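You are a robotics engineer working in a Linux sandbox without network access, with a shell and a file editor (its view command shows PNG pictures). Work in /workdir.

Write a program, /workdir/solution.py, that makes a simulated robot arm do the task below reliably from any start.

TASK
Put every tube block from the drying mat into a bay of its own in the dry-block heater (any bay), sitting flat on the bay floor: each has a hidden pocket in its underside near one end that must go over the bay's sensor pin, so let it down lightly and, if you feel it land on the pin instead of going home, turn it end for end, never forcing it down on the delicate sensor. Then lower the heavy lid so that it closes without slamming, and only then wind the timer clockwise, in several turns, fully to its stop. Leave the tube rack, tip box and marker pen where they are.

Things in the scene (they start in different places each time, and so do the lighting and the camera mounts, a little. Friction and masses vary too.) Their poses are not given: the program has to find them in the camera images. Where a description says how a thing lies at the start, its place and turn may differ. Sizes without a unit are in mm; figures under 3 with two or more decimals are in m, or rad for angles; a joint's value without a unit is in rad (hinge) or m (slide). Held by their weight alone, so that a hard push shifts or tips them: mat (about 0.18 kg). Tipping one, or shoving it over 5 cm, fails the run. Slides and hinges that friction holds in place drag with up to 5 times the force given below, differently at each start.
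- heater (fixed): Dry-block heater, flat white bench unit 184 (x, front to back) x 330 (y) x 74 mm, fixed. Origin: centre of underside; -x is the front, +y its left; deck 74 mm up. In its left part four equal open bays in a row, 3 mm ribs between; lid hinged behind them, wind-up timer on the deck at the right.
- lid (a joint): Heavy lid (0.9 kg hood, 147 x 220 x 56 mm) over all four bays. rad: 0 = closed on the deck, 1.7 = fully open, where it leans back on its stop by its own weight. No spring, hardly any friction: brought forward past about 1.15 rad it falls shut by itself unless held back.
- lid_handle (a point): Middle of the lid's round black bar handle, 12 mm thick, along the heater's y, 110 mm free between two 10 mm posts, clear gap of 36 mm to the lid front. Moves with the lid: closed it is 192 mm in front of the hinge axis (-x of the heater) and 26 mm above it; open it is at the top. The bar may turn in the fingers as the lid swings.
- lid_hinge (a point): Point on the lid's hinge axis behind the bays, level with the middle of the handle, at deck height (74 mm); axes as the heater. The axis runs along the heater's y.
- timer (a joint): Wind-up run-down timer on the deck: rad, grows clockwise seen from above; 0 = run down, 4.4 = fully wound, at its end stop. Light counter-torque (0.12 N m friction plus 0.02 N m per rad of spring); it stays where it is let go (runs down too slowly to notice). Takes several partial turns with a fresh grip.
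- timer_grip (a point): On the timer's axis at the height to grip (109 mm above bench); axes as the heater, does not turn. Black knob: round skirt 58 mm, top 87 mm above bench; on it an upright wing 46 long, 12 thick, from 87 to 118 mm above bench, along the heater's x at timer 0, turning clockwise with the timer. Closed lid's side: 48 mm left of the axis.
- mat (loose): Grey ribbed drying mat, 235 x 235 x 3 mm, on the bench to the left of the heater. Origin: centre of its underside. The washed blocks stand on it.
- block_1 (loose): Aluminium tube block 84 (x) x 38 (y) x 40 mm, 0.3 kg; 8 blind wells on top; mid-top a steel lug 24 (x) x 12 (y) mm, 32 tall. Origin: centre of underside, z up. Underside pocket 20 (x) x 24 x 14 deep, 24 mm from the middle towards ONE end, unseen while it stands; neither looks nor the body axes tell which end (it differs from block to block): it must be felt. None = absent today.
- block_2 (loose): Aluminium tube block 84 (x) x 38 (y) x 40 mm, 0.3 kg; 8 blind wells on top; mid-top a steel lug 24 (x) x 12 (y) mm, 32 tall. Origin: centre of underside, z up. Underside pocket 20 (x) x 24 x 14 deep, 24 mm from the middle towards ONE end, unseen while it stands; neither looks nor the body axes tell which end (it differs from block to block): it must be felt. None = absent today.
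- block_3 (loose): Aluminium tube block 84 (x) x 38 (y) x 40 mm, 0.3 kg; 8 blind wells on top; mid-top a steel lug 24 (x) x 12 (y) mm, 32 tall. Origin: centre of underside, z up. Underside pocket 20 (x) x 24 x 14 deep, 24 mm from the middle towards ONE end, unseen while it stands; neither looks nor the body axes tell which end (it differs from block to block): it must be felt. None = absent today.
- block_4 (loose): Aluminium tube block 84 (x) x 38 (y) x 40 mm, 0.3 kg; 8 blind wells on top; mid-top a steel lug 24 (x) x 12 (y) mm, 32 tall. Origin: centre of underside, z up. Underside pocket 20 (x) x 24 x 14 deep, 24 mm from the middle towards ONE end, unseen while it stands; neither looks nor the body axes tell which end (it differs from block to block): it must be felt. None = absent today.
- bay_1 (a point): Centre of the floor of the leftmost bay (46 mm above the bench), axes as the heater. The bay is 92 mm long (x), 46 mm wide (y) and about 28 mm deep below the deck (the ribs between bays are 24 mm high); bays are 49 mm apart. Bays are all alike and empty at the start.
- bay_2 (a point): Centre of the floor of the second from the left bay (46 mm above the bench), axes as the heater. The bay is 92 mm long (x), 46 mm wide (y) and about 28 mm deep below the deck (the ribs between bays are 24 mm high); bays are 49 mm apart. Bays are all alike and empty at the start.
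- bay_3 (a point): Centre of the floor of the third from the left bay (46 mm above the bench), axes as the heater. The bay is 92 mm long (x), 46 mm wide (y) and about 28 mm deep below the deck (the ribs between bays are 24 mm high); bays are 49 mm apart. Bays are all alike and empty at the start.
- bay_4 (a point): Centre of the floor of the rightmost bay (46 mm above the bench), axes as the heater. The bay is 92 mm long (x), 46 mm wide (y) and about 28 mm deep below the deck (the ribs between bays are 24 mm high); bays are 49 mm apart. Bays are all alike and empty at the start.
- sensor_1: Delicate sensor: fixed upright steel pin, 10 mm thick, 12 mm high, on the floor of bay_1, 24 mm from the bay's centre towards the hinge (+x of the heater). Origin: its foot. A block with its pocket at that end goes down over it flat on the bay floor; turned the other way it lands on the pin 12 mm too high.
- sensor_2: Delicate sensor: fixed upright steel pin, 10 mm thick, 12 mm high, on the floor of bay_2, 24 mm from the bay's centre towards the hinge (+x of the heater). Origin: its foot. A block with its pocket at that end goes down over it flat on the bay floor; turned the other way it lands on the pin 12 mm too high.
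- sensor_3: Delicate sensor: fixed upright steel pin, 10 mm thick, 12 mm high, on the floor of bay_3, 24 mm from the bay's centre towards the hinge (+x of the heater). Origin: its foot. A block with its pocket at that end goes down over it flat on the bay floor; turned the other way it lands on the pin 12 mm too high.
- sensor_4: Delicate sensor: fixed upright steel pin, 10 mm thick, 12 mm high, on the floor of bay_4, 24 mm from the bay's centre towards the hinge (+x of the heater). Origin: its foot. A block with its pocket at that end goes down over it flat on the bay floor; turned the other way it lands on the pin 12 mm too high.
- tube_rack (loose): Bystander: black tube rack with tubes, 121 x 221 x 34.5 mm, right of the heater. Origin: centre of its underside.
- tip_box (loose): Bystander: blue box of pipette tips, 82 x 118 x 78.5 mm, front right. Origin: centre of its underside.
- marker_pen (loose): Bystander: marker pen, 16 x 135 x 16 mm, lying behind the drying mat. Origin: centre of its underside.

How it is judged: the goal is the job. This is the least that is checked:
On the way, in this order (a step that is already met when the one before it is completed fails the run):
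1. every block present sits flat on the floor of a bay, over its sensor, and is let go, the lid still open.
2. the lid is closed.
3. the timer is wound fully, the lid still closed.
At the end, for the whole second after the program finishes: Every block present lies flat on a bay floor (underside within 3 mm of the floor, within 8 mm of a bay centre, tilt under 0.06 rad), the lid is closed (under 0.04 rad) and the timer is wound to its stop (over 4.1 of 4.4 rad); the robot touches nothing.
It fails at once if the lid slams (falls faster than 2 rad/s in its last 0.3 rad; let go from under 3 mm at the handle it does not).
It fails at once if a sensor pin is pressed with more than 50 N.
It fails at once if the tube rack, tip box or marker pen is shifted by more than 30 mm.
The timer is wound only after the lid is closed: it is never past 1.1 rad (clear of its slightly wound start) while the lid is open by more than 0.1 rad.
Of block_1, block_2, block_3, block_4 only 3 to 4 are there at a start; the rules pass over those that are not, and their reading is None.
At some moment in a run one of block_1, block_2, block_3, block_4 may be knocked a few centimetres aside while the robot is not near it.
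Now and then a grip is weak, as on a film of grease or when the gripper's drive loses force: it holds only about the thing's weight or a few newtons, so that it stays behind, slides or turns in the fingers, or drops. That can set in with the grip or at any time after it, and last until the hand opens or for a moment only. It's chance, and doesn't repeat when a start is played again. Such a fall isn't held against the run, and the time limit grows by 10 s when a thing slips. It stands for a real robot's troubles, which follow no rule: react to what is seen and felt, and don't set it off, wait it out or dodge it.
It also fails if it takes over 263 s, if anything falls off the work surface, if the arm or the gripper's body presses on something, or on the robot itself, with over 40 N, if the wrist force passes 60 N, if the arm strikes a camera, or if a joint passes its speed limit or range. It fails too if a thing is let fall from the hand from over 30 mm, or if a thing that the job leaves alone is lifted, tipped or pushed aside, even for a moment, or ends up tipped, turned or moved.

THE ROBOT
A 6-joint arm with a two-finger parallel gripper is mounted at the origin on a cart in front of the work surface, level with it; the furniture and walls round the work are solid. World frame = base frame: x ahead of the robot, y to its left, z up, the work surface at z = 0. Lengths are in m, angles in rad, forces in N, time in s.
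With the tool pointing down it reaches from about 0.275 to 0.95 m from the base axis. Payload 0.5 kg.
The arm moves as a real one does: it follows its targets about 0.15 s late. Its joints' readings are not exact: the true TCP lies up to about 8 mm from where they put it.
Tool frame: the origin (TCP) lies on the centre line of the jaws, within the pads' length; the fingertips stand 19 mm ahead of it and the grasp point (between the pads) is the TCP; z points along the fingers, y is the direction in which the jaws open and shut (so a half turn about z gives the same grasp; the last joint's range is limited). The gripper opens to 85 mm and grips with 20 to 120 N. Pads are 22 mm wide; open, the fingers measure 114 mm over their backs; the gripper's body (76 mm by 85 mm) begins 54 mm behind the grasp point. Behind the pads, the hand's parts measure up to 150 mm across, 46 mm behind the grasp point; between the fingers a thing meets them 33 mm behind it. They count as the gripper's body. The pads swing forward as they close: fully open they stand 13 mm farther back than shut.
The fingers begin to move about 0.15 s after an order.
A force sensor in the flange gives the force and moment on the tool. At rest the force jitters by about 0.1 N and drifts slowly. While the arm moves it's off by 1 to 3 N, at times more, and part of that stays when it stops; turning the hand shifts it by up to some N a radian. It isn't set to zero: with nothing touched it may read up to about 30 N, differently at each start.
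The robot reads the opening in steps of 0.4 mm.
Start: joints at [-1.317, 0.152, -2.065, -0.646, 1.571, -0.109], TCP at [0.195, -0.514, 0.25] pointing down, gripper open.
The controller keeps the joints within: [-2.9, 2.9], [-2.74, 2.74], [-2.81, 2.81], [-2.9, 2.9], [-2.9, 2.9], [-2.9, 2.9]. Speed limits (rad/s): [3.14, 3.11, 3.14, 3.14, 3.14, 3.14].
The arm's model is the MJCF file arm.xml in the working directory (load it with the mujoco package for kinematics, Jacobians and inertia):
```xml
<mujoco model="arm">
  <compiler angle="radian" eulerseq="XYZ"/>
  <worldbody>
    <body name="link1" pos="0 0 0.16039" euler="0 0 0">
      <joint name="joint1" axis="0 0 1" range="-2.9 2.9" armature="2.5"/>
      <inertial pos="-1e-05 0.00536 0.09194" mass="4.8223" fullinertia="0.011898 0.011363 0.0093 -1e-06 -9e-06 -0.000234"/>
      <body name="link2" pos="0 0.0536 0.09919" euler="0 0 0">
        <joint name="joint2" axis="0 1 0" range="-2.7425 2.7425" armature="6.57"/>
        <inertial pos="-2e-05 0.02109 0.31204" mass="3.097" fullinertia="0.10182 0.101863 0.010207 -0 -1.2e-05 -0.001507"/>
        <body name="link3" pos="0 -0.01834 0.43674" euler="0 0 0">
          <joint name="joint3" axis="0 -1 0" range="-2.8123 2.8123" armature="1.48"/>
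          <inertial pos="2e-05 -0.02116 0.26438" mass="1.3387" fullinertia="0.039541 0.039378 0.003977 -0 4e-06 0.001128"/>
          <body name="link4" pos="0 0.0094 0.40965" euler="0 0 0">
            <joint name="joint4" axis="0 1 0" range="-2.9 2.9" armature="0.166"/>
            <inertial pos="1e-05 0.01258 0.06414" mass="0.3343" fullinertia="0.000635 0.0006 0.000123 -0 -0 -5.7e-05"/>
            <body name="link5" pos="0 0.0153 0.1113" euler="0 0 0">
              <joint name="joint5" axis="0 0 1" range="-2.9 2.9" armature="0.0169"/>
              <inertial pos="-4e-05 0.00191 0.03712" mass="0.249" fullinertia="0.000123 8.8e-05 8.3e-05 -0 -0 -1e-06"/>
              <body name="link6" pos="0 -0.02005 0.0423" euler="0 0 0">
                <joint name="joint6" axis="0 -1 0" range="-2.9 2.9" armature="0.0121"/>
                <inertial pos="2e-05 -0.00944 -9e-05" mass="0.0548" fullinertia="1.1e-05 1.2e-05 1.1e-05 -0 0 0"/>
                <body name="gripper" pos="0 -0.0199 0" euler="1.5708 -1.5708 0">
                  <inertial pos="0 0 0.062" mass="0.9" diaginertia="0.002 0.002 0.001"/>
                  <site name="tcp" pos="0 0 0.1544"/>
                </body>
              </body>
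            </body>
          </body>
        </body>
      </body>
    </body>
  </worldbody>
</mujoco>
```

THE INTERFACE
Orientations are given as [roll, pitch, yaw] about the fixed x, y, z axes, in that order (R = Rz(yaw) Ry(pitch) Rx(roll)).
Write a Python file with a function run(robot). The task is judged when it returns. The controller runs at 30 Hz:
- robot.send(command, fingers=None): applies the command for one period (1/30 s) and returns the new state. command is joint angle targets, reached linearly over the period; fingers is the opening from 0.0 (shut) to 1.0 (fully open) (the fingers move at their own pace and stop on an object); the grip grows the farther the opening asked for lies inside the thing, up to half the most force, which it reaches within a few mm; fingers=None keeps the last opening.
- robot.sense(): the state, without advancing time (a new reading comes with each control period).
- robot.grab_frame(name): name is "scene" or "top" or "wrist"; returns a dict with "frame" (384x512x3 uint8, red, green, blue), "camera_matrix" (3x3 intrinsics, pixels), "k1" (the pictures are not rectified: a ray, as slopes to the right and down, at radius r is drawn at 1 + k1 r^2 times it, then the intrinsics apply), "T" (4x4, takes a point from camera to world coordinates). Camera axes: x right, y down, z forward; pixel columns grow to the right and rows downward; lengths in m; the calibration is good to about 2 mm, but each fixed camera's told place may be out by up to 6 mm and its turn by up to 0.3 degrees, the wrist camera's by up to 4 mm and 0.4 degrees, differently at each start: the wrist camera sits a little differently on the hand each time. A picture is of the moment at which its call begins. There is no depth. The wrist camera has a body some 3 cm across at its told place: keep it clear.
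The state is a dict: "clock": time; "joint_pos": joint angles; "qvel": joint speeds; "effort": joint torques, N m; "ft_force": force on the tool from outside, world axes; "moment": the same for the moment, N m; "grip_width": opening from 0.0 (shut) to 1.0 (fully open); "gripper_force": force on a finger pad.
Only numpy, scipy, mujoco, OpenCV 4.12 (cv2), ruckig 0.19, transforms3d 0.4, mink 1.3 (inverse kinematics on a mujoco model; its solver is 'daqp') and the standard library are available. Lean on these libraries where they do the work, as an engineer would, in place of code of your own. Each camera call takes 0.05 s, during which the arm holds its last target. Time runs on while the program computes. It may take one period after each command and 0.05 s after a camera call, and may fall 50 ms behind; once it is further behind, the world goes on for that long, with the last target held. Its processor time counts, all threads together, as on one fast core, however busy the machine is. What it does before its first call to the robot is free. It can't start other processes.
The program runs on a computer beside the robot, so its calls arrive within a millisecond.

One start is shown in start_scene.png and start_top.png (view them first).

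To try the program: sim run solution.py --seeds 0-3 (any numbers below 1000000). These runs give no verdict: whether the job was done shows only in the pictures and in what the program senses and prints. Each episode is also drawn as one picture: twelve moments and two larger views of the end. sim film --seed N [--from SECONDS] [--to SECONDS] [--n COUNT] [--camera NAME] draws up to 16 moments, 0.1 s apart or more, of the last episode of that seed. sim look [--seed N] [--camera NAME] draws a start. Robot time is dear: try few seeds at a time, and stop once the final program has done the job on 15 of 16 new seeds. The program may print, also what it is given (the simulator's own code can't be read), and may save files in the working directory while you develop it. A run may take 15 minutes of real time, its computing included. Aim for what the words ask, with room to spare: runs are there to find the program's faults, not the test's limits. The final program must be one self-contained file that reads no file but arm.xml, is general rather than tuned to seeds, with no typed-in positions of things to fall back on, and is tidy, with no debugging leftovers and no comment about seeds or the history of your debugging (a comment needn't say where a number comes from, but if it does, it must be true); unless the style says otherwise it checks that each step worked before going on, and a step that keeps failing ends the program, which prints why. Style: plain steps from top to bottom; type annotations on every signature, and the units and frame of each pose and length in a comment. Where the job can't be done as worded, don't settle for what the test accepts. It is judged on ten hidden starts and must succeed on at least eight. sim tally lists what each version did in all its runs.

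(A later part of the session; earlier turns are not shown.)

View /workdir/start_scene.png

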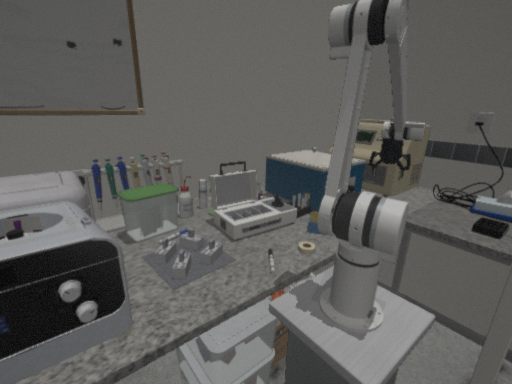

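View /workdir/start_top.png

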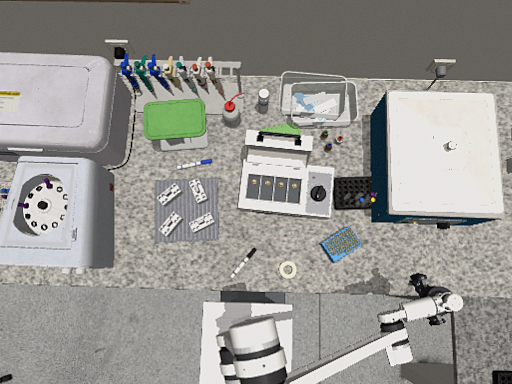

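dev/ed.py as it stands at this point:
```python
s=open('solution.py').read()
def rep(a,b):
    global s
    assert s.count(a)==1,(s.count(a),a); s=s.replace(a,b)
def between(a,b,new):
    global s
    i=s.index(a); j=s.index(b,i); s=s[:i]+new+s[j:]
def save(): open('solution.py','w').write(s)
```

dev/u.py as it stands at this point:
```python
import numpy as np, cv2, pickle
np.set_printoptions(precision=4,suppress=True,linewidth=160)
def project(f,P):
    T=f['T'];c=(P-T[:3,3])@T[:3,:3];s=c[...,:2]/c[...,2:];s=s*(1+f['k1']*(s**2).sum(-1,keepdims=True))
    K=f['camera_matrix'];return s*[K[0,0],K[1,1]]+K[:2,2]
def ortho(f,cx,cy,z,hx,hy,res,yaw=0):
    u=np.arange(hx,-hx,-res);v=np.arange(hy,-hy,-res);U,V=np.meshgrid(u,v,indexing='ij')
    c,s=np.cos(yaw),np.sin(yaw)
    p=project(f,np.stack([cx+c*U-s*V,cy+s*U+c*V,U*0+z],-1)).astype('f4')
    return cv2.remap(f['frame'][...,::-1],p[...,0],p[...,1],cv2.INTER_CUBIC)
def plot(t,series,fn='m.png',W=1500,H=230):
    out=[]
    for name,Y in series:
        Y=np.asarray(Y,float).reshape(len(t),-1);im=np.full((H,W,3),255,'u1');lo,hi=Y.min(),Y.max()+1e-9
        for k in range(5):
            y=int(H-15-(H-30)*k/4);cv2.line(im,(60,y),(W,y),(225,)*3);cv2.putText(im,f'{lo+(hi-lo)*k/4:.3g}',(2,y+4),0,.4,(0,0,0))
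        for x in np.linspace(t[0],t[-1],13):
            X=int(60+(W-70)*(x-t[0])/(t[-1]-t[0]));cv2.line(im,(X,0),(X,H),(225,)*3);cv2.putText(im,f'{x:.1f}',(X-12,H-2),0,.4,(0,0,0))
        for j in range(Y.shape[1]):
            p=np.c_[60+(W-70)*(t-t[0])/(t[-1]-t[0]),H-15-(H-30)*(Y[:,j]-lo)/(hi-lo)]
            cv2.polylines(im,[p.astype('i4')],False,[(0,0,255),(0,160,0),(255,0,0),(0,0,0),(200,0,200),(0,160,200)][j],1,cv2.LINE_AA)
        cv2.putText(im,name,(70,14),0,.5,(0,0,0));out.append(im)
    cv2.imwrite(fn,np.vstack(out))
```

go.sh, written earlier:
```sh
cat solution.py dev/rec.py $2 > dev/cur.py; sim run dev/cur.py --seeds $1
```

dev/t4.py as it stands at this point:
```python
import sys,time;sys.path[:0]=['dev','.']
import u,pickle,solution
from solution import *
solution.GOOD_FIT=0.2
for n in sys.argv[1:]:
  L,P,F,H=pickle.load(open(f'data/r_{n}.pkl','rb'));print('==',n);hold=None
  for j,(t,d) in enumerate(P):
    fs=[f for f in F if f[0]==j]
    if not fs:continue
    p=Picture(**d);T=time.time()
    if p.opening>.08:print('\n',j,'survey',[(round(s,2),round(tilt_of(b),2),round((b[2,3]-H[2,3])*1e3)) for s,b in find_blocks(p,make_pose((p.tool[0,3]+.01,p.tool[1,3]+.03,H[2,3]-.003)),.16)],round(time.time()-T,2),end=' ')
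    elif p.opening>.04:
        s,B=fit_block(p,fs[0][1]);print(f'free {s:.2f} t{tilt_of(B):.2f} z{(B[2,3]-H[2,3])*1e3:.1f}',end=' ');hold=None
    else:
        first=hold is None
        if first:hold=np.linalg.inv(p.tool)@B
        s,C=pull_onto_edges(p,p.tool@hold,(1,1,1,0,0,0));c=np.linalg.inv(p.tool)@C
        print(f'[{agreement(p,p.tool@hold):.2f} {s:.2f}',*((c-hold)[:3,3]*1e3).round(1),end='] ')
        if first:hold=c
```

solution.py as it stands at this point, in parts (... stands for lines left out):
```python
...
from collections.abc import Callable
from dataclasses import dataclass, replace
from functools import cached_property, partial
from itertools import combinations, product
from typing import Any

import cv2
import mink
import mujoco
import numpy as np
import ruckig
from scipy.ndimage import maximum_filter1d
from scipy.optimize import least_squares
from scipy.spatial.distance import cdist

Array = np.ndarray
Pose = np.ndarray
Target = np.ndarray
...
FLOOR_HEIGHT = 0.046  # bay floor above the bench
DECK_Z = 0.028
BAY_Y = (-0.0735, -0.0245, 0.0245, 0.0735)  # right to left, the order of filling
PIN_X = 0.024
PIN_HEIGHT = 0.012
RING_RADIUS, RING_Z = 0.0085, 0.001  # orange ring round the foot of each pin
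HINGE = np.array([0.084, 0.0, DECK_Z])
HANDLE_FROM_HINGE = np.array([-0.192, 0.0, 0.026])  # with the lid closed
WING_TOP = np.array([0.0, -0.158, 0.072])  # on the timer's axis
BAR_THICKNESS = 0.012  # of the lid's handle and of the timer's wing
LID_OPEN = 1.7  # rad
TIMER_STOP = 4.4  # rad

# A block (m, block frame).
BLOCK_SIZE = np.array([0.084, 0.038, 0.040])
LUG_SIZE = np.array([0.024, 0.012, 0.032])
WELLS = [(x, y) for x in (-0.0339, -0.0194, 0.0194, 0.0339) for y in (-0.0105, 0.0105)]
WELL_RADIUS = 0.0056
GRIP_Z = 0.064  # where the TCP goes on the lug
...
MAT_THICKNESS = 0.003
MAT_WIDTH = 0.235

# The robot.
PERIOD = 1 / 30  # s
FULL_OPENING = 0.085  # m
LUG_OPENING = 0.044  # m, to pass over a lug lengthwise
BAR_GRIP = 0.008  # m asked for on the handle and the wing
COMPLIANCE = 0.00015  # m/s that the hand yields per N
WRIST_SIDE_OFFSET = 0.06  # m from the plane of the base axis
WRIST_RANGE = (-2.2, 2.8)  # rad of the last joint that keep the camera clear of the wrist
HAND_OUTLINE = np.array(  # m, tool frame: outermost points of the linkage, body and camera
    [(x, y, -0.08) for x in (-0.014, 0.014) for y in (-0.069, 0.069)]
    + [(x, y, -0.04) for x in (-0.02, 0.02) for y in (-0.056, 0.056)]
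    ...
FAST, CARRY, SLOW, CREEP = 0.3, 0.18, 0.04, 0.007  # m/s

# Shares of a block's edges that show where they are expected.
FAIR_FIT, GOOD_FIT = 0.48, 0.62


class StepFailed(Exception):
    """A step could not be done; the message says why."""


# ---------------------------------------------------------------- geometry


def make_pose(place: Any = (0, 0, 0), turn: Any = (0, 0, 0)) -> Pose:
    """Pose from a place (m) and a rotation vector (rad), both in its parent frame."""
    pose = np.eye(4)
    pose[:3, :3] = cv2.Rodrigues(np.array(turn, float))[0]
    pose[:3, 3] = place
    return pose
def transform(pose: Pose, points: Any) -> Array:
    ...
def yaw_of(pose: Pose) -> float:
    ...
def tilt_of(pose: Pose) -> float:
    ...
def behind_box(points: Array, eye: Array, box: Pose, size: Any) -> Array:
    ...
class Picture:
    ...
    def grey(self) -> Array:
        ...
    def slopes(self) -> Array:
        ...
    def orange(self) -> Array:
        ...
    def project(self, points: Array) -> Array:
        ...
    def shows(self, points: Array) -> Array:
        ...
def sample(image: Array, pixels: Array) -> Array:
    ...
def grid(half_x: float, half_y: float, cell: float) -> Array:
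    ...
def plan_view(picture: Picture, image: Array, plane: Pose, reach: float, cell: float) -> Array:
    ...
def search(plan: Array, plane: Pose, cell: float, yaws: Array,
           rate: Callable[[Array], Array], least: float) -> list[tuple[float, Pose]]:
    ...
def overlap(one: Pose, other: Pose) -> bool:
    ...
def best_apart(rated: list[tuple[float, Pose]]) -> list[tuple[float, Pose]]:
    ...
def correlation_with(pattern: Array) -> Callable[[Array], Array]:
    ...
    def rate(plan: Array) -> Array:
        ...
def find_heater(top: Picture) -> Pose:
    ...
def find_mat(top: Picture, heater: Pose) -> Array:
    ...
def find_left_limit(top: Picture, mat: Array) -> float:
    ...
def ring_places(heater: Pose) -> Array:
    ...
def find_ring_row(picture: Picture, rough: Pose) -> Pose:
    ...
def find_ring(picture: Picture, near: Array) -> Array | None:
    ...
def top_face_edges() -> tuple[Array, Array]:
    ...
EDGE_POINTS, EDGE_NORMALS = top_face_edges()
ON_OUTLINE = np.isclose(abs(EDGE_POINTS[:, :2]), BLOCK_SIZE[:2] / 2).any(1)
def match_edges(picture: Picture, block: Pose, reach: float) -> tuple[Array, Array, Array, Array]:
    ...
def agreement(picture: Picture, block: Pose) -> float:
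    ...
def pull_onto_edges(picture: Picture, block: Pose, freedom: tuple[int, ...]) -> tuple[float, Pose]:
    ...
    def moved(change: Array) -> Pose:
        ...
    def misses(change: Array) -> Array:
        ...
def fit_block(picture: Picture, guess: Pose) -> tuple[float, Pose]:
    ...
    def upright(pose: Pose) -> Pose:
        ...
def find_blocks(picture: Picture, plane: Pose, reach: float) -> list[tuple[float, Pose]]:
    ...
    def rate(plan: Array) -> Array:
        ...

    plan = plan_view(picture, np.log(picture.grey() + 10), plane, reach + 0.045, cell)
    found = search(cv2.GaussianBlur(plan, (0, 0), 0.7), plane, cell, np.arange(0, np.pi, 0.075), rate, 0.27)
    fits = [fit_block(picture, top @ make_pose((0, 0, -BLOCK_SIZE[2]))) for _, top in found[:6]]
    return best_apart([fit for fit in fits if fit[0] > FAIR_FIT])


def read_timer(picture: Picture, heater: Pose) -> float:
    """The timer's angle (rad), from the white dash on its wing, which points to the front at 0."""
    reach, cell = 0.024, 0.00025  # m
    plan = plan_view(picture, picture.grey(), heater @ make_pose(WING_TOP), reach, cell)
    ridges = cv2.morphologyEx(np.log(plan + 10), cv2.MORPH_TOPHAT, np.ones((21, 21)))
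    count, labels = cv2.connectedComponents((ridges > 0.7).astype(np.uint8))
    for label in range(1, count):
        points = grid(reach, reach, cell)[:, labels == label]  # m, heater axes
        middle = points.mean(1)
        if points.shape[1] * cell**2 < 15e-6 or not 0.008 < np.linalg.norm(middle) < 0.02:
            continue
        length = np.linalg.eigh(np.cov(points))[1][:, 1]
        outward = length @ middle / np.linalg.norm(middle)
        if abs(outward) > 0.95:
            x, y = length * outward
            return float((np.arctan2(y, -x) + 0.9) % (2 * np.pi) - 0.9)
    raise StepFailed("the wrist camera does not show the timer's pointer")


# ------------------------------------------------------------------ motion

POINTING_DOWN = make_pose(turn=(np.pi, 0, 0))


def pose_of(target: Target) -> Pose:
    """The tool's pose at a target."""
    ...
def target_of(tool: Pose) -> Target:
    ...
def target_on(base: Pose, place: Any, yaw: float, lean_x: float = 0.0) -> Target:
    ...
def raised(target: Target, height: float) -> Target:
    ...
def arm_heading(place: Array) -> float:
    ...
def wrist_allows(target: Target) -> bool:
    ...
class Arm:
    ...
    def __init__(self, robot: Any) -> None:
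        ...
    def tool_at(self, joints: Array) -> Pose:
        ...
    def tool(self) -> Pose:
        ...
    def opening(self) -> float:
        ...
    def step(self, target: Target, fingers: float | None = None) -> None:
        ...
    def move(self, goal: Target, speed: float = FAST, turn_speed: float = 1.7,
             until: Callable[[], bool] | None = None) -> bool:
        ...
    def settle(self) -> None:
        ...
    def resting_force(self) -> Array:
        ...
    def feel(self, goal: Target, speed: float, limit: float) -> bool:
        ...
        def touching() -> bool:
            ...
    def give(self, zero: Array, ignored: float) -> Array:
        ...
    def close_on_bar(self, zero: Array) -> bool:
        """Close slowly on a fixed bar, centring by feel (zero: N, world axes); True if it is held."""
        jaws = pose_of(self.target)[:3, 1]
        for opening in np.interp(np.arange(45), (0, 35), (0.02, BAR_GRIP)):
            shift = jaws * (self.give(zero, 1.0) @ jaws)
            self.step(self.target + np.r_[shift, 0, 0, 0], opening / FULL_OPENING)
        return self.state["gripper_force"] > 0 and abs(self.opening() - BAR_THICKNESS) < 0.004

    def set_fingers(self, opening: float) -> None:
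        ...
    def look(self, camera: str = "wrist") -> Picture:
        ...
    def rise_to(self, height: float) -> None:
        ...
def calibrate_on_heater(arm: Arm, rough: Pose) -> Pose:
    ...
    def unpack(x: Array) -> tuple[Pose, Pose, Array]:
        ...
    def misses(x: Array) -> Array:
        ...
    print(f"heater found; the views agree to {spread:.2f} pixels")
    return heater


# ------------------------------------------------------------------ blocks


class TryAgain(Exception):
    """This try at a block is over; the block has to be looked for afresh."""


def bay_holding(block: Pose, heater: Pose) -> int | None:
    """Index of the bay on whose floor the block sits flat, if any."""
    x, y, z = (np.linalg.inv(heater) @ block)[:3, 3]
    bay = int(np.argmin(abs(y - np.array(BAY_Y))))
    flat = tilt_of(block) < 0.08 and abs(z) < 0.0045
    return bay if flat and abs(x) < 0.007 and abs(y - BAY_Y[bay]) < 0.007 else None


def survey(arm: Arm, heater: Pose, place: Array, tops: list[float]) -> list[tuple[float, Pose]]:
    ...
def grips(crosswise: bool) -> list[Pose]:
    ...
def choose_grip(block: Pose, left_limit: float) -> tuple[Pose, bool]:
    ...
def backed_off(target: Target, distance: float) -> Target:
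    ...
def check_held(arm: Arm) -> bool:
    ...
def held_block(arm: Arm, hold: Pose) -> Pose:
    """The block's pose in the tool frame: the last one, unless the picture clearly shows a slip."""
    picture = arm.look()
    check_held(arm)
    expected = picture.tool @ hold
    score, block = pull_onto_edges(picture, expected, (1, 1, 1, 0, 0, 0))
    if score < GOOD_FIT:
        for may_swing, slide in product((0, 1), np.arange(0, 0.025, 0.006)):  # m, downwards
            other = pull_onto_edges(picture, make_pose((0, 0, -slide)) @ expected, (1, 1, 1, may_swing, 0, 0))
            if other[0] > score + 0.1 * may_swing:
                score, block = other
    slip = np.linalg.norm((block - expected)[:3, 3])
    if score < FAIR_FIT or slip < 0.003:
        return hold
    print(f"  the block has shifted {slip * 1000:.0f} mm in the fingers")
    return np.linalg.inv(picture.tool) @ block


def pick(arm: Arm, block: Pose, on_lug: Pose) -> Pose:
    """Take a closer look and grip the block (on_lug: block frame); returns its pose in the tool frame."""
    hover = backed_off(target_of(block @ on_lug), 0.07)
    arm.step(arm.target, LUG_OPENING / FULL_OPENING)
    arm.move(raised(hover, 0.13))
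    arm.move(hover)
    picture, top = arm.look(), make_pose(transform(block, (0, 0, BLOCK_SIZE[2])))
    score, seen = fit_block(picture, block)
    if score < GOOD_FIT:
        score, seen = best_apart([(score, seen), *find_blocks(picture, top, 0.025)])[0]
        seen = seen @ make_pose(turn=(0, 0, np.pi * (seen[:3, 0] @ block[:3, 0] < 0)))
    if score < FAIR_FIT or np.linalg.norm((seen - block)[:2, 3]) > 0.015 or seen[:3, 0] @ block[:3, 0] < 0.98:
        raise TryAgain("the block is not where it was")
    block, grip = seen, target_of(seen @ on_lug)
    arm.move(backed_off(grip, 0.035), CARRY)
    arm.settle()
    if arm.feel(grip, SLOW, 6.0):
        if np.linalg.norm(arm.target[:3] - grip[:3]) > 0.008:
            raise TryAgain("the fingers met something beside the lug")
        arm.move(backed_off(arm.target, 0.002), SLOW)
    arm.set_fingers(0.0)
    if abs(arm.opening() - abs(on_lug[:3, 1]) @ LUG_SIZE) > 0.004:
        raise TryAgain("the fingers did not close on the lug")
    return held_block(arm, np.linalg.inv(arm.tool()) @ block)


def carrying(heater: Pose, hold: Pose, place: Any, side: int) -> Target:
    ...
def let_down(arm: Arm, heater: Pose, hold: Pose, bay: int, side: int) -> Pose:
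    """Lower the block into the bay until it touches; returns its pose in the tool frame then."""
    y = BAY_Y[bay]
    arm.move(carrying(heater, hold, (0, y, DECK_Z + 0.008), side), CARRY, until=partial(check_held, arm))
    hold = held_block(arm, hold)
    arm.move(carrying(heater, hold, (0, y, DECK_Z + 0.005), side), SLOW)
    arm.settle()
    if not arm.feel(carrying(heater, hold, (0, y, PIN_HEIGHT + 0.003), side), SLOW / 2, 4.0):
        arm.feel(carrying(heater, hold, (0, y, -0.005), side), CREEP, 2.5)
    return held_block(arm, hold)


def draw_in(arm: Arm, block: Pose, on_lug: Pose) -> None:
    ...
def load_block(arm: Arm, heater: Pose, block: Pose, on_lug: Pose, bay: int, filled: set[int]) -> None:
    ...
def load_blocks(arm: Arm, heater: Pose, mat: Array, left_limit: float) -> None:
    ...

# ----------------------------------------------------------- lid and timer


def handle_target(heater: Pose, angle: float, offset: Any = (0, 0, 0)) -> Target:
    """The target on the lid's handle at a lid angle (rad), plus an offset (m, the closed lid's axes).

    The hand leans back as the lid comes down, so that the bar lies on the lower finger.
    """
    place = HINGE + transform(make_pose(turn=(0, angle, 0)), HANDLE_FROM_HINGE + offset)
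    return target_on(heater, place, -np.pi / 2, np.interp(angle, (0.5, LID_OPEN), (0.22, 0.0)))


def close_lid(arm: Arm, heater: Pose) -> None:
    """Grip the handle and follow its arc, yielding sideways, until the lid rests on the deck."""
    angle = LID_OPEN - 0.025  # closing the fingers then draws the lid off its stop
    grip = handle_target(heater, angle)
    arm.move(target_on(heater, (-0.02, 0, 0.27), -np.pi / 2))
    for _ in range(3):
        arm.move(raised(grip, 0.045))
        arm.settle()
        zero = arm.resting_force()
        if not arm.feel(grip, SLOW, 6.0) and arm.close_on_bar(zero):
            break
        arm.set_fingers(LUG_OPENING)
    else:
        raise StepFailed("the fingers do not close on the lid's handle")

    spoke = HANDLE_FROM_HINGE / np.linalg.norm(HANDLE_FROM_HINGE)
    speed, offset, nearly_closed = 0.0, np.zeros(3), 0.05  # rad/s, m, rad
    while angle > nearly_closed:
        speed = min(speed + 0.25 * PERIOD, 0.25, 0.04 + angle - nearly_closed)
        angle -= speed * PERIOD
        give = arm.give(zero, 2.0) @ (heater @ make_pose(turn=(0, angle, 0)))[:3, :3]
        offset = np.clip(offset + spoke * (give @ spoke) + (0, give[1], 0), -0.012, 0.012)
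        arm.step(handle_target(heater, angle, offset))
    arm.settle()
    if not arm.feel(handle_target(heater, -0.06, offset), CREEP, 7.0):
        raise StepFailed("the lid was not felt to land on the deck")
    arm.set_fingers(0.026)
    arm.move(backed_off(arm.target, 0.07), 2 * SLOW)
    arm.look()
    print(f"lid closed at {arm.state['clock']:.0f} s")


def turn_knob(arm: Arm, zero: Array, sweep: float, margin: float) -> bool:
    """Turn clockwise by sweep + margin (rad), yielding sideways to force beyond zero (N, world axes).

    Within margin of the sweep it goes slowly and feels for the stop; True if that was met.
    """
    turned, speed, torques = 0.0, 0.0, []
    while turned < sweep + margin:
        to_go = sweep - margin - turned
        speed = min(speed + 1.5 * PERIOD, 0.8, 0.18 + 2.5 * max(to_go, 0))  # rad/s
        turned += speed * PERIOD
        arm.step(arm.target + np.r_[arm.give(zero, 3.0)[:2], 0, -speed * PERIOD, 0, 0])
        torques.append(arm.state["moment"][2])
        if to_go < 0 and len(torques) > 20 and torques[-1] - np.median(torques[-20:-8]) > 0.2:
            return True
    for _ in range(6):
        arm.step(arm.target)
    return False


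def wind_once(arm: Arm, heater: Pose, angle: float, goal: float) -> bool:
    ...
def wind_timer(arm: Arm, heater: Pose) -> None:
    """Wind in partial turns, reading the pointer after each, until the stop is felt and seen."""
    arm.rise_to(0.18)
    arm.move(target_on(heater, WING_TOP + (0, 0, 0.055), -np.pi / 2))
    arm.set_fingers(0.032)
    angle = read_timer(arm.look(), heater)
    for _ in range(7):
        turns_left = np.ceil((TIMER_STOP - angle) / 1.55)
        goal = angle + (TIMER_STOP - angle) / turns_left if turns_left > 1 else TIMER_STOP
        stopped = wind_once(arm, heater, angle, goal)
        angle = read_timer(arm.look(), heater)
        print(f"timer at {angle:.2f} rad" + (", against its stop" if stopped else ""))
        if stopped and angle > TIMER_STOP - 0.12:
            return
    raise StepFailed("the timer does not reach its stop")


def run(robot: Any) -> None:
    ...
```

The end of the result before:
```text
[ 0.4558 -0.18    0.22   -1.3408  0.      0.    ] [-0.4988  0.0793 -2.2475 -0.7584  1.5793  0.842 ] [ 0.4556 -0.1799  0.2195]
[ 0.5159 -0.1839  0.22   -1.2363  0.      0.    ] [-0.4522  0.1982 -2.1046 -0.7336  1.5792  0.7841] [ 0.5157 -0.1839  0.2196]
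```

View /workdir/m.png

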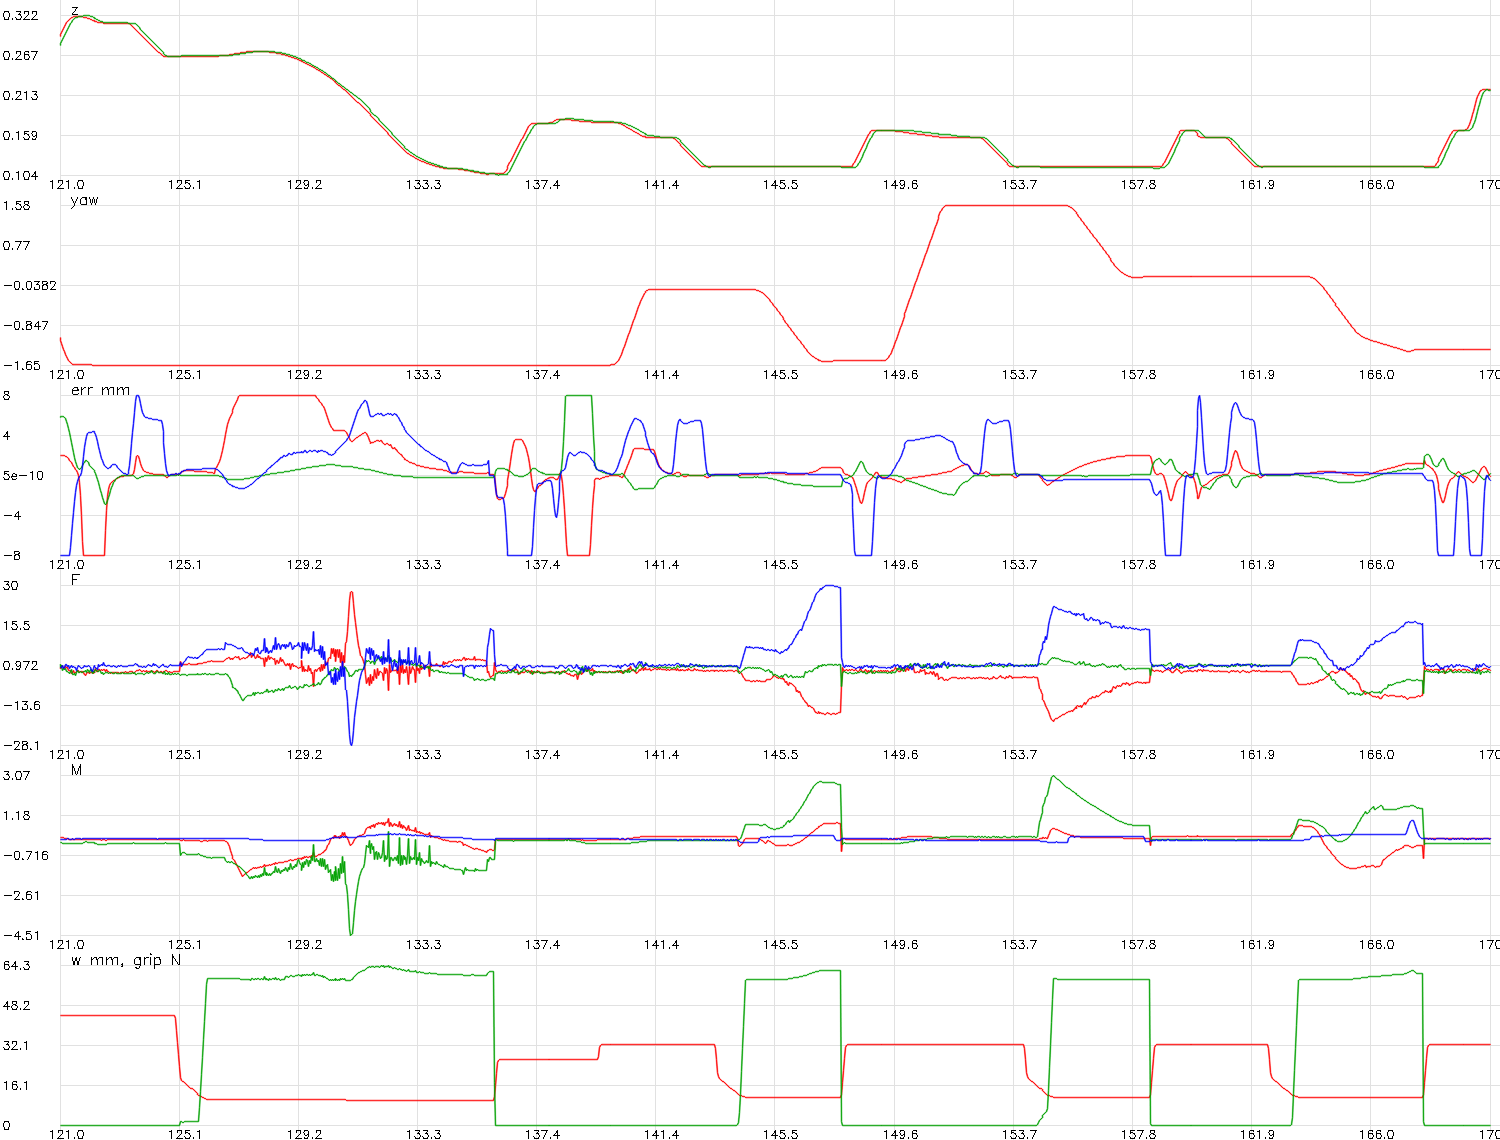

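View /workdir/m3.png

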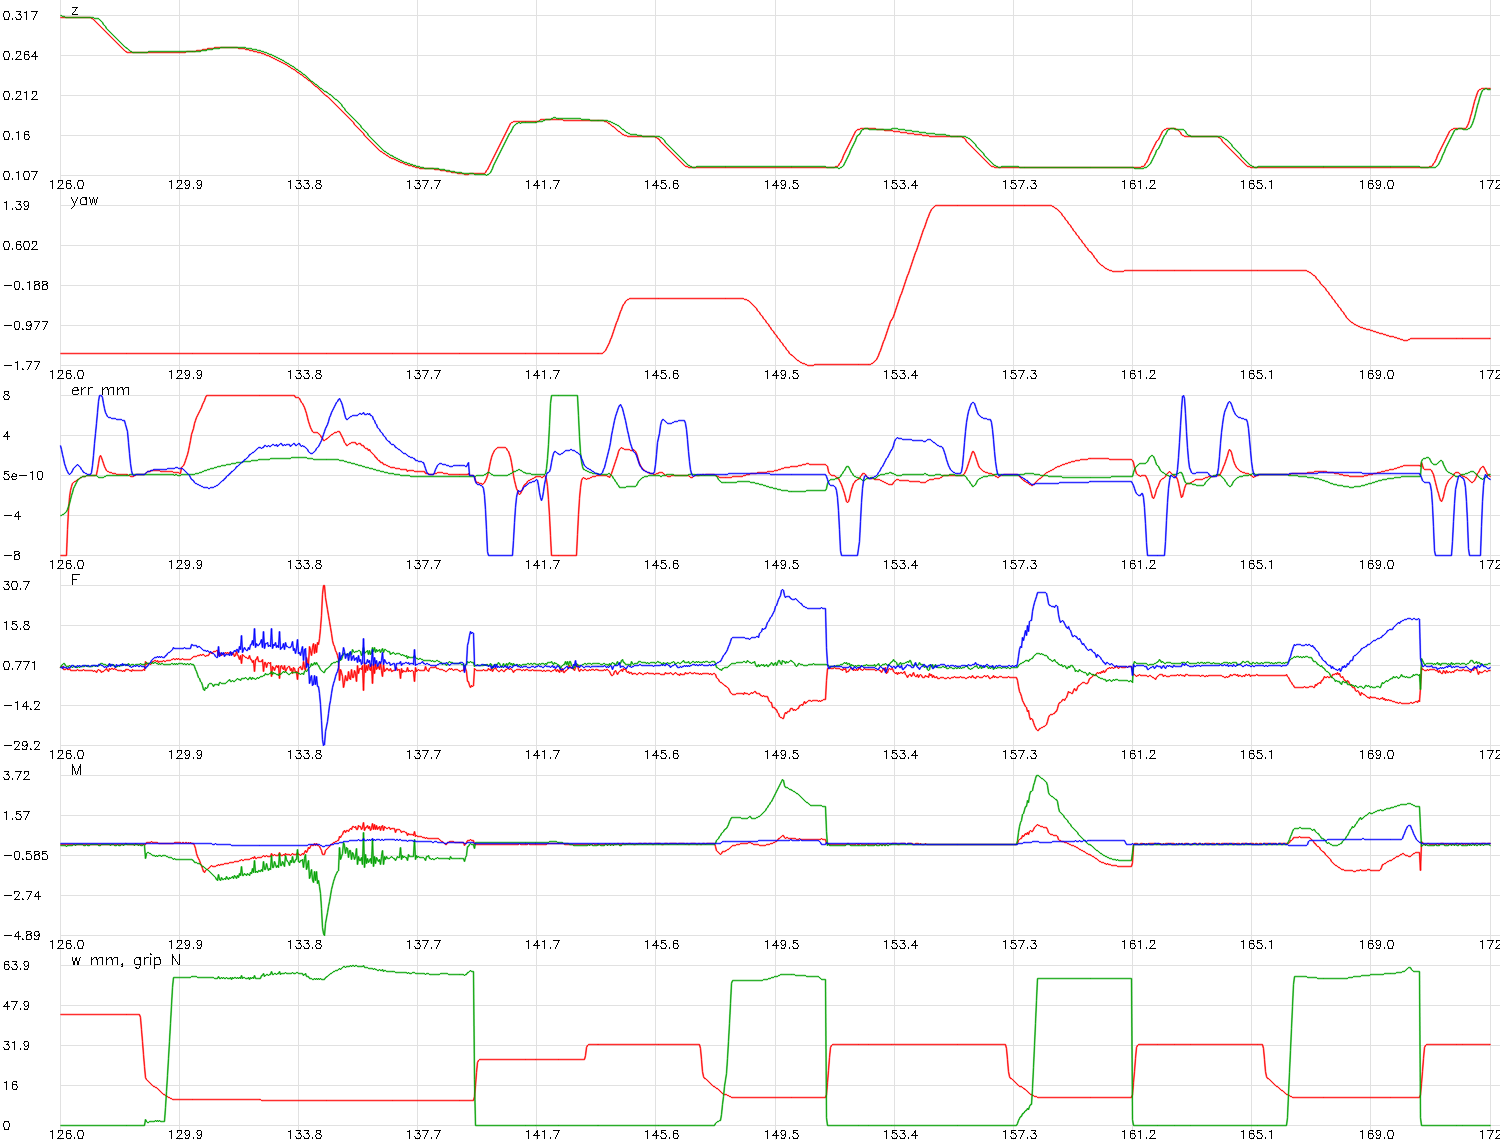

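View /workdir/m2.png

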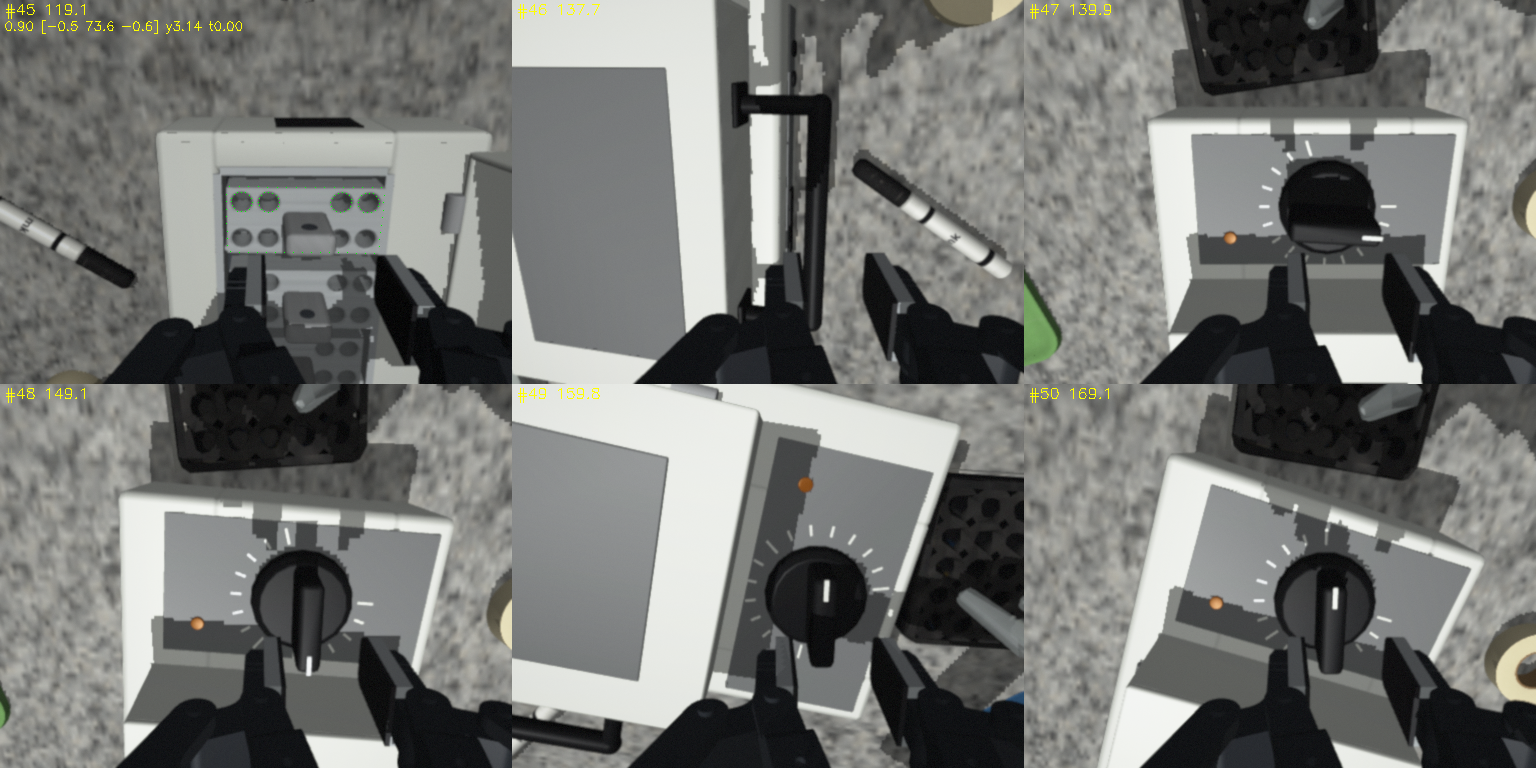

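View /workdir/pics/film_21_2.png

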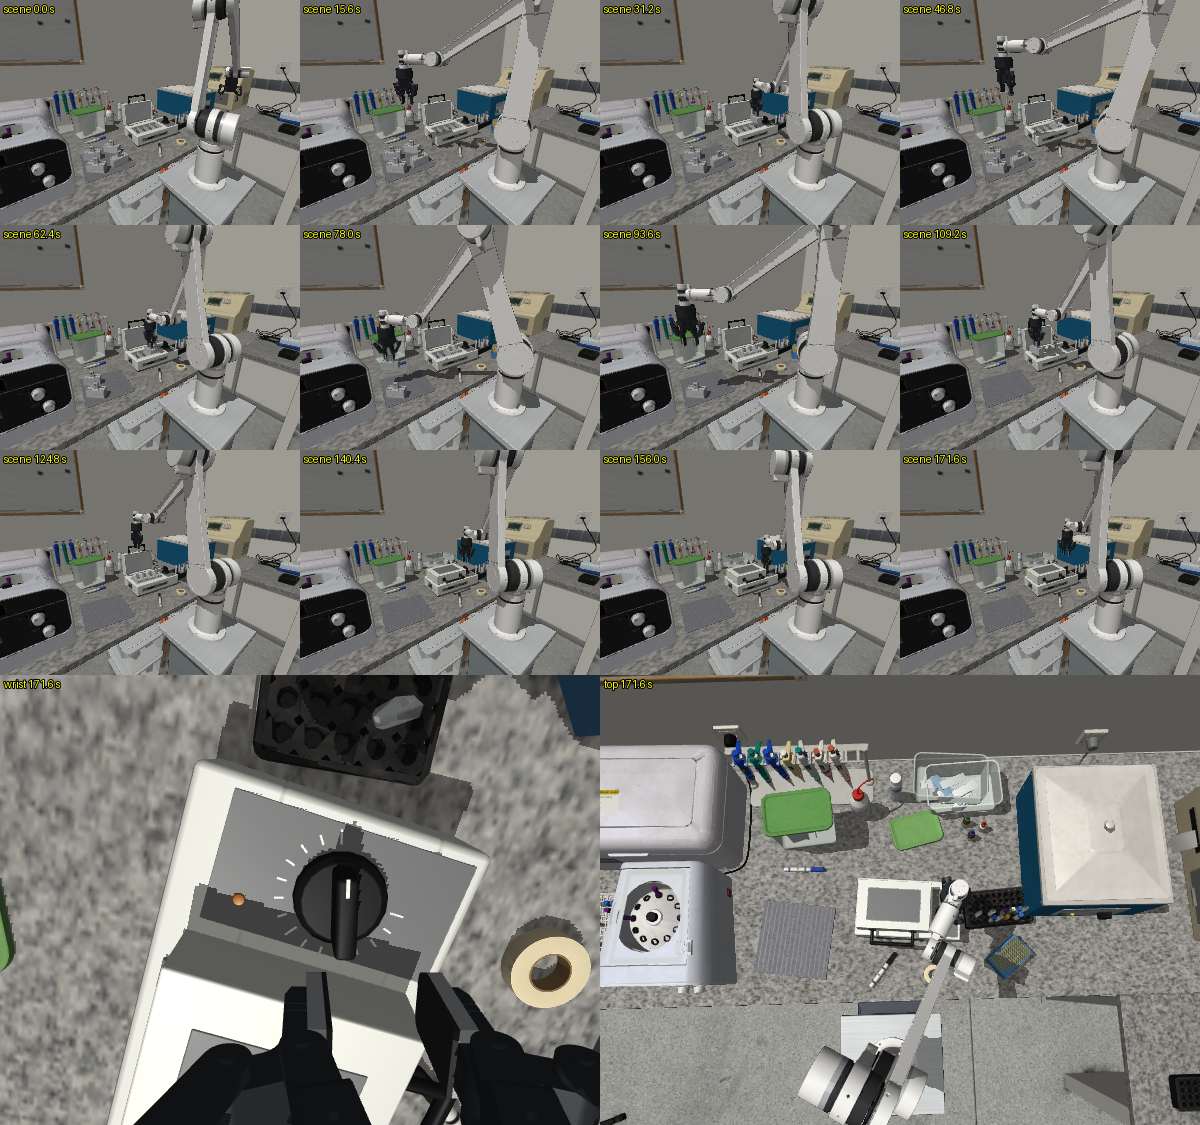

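```bash
cd /workdir; python - <<'E'
import sys;sys.path.insert(0,'dev')
from ed import *
rep("BAR_GRIP = 0.008","BAR_GRIP = 0.005")
rep('''        jaws = pose_of(self.target)[:3, 1]
        for opening in np.interp(np.arange(45), (0, 35), (0.02, BAR_GRIP)):
            shift = jaws * (self.give(zero, 1.0) @ jaws)
            self.step(self.target + np.r_[shift, 0, 0, 0], opening / FULL_OPENING)
        return self.state["gripper_force"] > 0 and abs(self.opening() - BAR_THICKNESS) < 0.004
''','''        for opening in np.linspace(0.02, BAR_GRIP, 48):
            self.step(self.target + np.r_[self.give(zero, 1.0), 0, 0, 0], opening / FULL_OPENING)
        return abs(self.opening() - BAR_THICKNESS) < 0.003
''')
rep("np.r_[arm.give(zero, 3.0)[:2], 0, -speed","np.r_[arm.give(zero, 2.0), -speed")
rep("The hand leans back as the lid comes down, so that the bar lies on the lower finger.","The hand leans back, so that the bar lies on the lower finger as the lid comes down.")
rep("np.interp(angle, (0.5, LID_OPEN), (0.22, 0.0)))","lean_x=0.22)")
between("def close_lid","    spoke = HANDLE",'''def lower_lid(arm: Arm, heater: Pose) -> None:
    """Grip the handle and follow its arc, yielding sideways, until the lid rests on the deck."""
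    angle = LID_OPEN - 0.025  # closing the fingers then draws the lid off its stop
    grip = handle_target(heater, angle)
    arm.rise_to(0.2)
    arm.move(target_on(heater, (-0.02, 0, 0.27), -np.pi / 2))
    arm.step(arm.target, LUG_OPENING / FULL_OPENING)
    arm.move(backed_off(grip, 0.045))
    arm.settle()
    zero = arm.resting_force()
    if arm.feel(grip, SLOW, 6.0) or not arm.close_on_bar(zero):
        raise TryAgain("the fingers did not close on the lid's handle")

''')
between("    arm.settle()\n    if not arm.feel(handle_target","def turn_knob",'''        if arm.opening() < BAR_GRIP + 0.002:
            raise TryAgain("the lid's handle slipped out of the fingers")
    arm.settle()
    if not arm.feel(handle_target(heater, -0.06, offset), CREEP, 6.0):
        raise TryAgain("the lid was not felt to land on the deck")


def close_lid(arm: Arm, heater: Pose) -> None:
    """Lower the lid, let go and check that it is down."""
    for _ in range(3):
        try:
            lower_lid(arm, heater)
        except TryAgain as reason:
            print(f"  {reason}")
        arm.set_fingers(0.026)
        arm.move(backed_off(arm.target, 0.07), 2 * SLOW)
        arm.move(backed_off(handle_target(heater, 0.0), 0.08))
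        if shows_lid_closed(arm.look(), heater):
            print(f"lid closed at {arm.state['clock']:.0f} s")
            return
    raise StepFailed("closing the lid keeps failing")


''')
rep("def read_timer",'''def shows_lid_closed(picture: Picture, heater: Pose) -> bool:
    """Whether the black handle lies where it does with the lid down."""
    bar = transform(heater, [HINGE + HANDLE_FROM_HINGE + (0, y, 0) for y in np.linspace(-0.055, 0.01, 30)])
    grey = picture.grey()
    return bool(np.mean(sample(grey, picture.project(bar[None])) < 0.22 * np.percentile(grey, 95)) > 0.8)


def read_timer''')
between("class TryAgain","def bay_holding","")
rep('''the message says why."""
''','''the message says why."""


class TryAgain(Exception):
    """One try at a step is over; the thing has to be looked at afresh."""
''')
rep("if score < FAIR_FIT or slip < 0.003:","if slip < 0.003 or score < max(FAIR_FIT, agreement(picture, expected) + 0.15):")
rep("abs(z) < 0.0045","abs(z) < 0.005")
save()
E
python - <<'E'
import sys;sys.path[:0]=['dev','.']
import u,pickle
from solution import *
I=[]
for n in (46255,52188):
    L,P,F,H=pickle.load(open(f'data/r_{n}.pkl','rb'));row=[]
    p=Picture(**P[-5][1]);g=p.grey();print(shows_lid_closed(p,H),sample(g,p.project(transform(H,[HINGE + HANDLE_FROM_HINGE + (0, y, 0) for y in np.linspace(-0.055, 0.01, 10)])[None])).round(),np.percentile(g,95))
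    for t,d in P[-4:]:
        p=Picture(**d);v=plan_view(p,p.grey(),H@make_pose(WING_TOP),.03,.0002);v=cv2.cvtColor(np.clip(v*3,0,255).astype('u1'),8)[::-1,::-1].copy();cv2.drawMarker(v,(150,150),(0,0,255));cv2.circle(v,(150,150),115,(0,0,255));row.append(v)
    I.append(np.hstack(row))
cv2.imwrite('m.png',np.vstack(I))
E
```

View /workdir/m.png

```text
False [[17. 18. 15. 15. 12. 50. 50. 52. 52. 54.]] 230.66667
False [[70. 70. 67. 64. 36. 17. 16. 18. 20. 17.]] 235.33333
```

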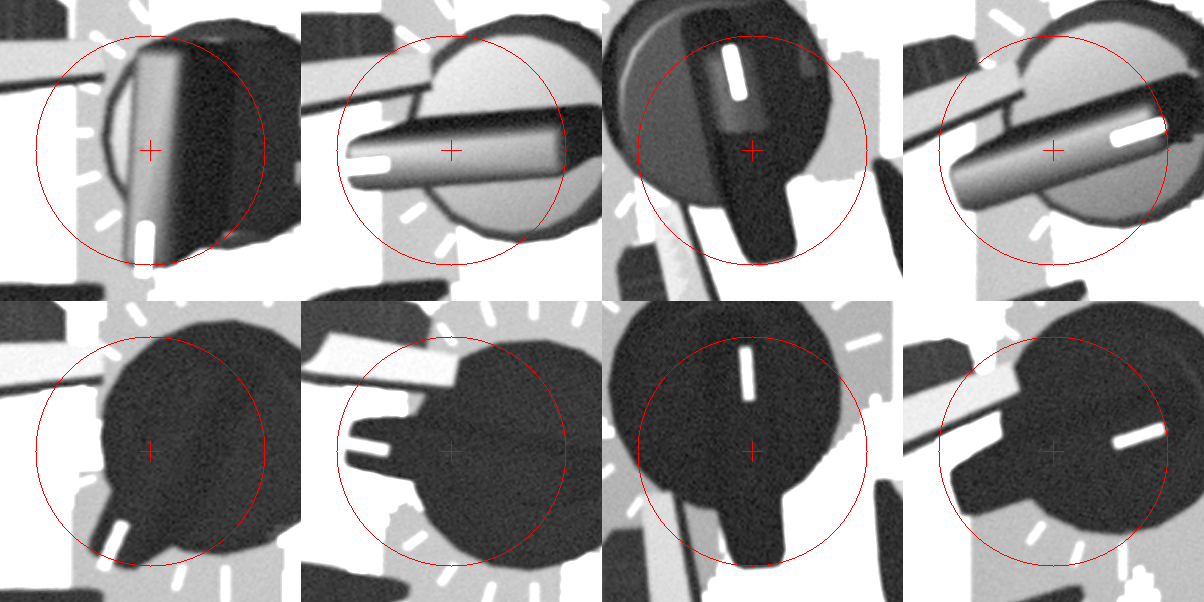

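```bash
cd /workdir; python - <<'E'
import sys;sys.path.insert(0,'dev')
from ed import *
rep("WING_TOP = np.array([0.0, -0.158","WING_TOP = np.array([-0.001, -0.158")
between("def shows_lid_closed","# ------------------------------------------------------------------ motion",'''def shows_lid_closed(picture: Picture, heater: Pose) -> bool:
    """Whether the handle shows, as a dark line, where it lies with the lid down."""
    lines = [[(x, y, 0) for y in np.linspace(-0.05, 0.0, 30)] for x in (0, -0.013, 0.013)]  # m, heater axes
    bar, *sides = sample(picture.grey(), picture.project(transform(heater, HINGE + HANDLE_FROM_HINGE + lines)))
    return bool(np.median(bar / (np.min(sides, 0) + 1)) < 0.7)


def read_timer(picture: Picture, heater: Pose) -> float:
    """The timer's angle (rad), from the white dash on its black wing, which points to the front at 0."""
    grey = np.log(picture.grey() + 10)
    angles = np.arange(-0.5, TIMER_STOP + 0.5, 0.01)
    radii = np.linspace(0.013, 0.021, 9)[:, None]  # m from the axis, along the dash
    outward = np.stack([-np.cos(angles), np.sin(angles), 0 * angles], 1)[:, None]
    aside = 0.0035 * np.cross(outward, (0, 0, 1))  # m, heater axes
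    lines = (radii * outward, radii * outward + aside, radii * outward - aside, -0.8 * radii * outward)
    dash, *wing = (sample(grey, picture.project(transform(heater, WING_TOP + line))) for line in lines)
    contrast = gaussian_filter1d((dash - np.max(wing, 0)).mean(1), 3)
    if contrast.max() < 0.35:
        raise StepFailed("the wrist camera does not show the timer's pointer")
    return float(angles[contrast.argmax()])


''')
rep("import maximum_filter1d","import gaussian_filter1d, maximum_filter1d")
rep("TIMER_STOP - 0.12","TIMER_STOP - 0.15")
save()
E
cat > dev/t5.py <<'E'
import sys,glob;sys.path[:0]=['dev','.']
import u,pickle,solution
from solution import *
g0=solution.gaussian_filter1d
def g(*a):
    r=g0(*a);k=r.argmax();print(f'({r.max():.2f}/{r[abs(np.arange(len(r))-k)>20].max():.2f})',end='');return r
solution.gaussian_filter1d=g
for n in sys.argv[1:]:
    L,P,F,H=pickle.load(open(f'data/r_{n}.pkl','rb'))
    for t,d in P[1:]:
        p=Picture(**d);q=(np.linalg.inv(H)@p.tool)[:3,3]
        if q[1]<-.14:print(round(read_timer(p,H),2),end=' ')
        elif abs(q[1])<.01 and q[0]<-.1:
            lines = [[(x, y, 0) for y in np.linspace(-0.05, 0.0, 30)] for x in (0, -0.013, 0.013)]
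            bar, *sides = sample(p.grey(), p.project(transform(H, HINGE + HANDLE_FROM_HINGE + lines)));print('lid',shows_lid_closed(p,H),np.median(bar / (np.min(sides, 0) + 1)).round(2),end=' ')
    print()
E
python dev/t5.py 46255 52188; time sh go.sh 4-7
```

```text
lid True 0.22 (1.05/0.20)0.06 (1.10/0.08)1.46 (1.62/0.32)2.92 (1.23/0.13)4.43 
lid False 0.73 (1.09/0.08)0.39 (1.17/0.26)1.69 (1.39/0.09)3.08 (1.37/0.15)4.48 
seed 4: ran (148.82 s, 5.47 s of it while the program computed)
  peaks (forces smoothed over 0.04 s; joint_speed as a share of its limit): {'wrist_N': 36.54, 'joint_speed': 0.64}
  printed:
    heater found; the views agree to 0.09 pixels
      [dev] heater [ 0.5352 -0.0074  0.0473] -0.082 rough err [-8.7  0.9 -1.3] mount [-1.1  0.8  0.2] dq [ 0.002  -0.0083] cam [ 0.077 -0.023 -0.123]
      it stops 12.0 mm above the floor
    block seated in bay 4 at 43 s
      the block has shifted 5 mm in the fingers
    block seated in bay 3 at 66 s
    block seated in bay 2 at 90 s
    lid closed at 115 s
    timer at 1.43 rad
    timer at 2.90 rad
    timer at 4.49 rad, against its stop
    done at 147 s
      [dev] data/r_25411.pkl
seed 5: ran (182.73 s, 4.02 s of it while the program computed)
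  peaks (forces smoothed over 0.04 s; joint_speed as a share of its limit): {'wrist_N': 36.62, 'joint_speed': 0.64}
  printed:
    heater found; the views agree to 0.10 pixels
      [dev] heater [0.5    0.0533 0.0486] -0.041 rough err [-4.4 -0.1 -2.6] mount [-2.1  2.4  0.7] dq [ 0.0019 -0.0081] cam [ 0.077 -0.023 -0.123]
      it stops 12.3 mm above the floor
    block seated in bay 4 at 44 s
    block seated in bay 3 at 67 s
      it stops 12.0 mm above the floor
    block seated in bay 2 at 98 s
      it stops 12.4 mm above the floor
    block seated in bay 1 at 130 s
    lid closed at 149 s
    timer at 1.40 rad
    timer at 2.89 rad
    timer at 4.46 rad, against its stop
    done at 181 s
      [dev] data/r_67839.pkl
seed 6: ran (148.03 s, 4.48 s of it while the program computed)
  peaks (forces smoothed over 0.04 s; joint_speed as a share of its limit): {'wrist_N': 38.39, 'joint_speed': 0.64}
  printed:
    heater found; the views agree to 0.09 pixels
      [dev] heater [ 0.484  -0.0731  0.0528] -0.018 rough err [-1.3 -2.4 -6.8] mount [-2.6  0.1  0. ] dq [ 0.0021 -0.0078] cam [ 0.077 -0.023 -0.123]
    block seated in bay 4 at 35 s
      it stops 12.1 mm above the floor
    block seated in bay 3 at 67 s
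    block seated in bay 2 at 91 s
    lid closed at 115 s
    timer at 1.54 rad
    timer at 2.95 rad
    timer at 4.48 rad, against its stop
    done at 147 s
      [dev] data/r_41857.pkl
seed 7: ran (194.07 s, 4.07 s of it while the program computed)
  peaks (forces smoothed over 0.04 s; joint_speed as a share of its limit): {'wrist_N': 38.95, 'joint_speed': 0.63}
  printed:
    heater found; the views agree to 0.09 pixels
      [dev] heater [ 0.5811 -0.1037  0.0516] -0.049 rough err [-0.1  1.2 -5.6] mount [0.1 0.3 0.1] dq [ 0.0021 -0.0087] cam [ 0.077 -0.023 -0.123]
      it stops 12.9 mm above the floor
    block seated in bay 4 at 44 s
    block seated in bay 3 at 68 s
      it stops 12.3 mm above the floor
    block seated in bay 2 at 100 s
      it stops 12.1 mm above the floor
    block seated in bay 1 at 131 s
      the fingers did not close on the lid's handle
    lid closed at 160 s
    timer at 1.54 rad
    timer at 2.94 rad
    timer at 4.50 rad, against its stop
    done at 193 s
      [dev] data/r_10755.pkl
seed 4 drawn, picture: /workdir/pics/film_25_4.png
seed 5 drawn, picture: /workdir/pics/film_25_5.png
seed 6 drawn, picture: /workdir/pics/film_25_6.png
seed 7 drawn, picture: /workdir/pics/film_25_7.png
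4 run

real	3m34.005s
user	0m0.041s
sys	0m0.030s
```

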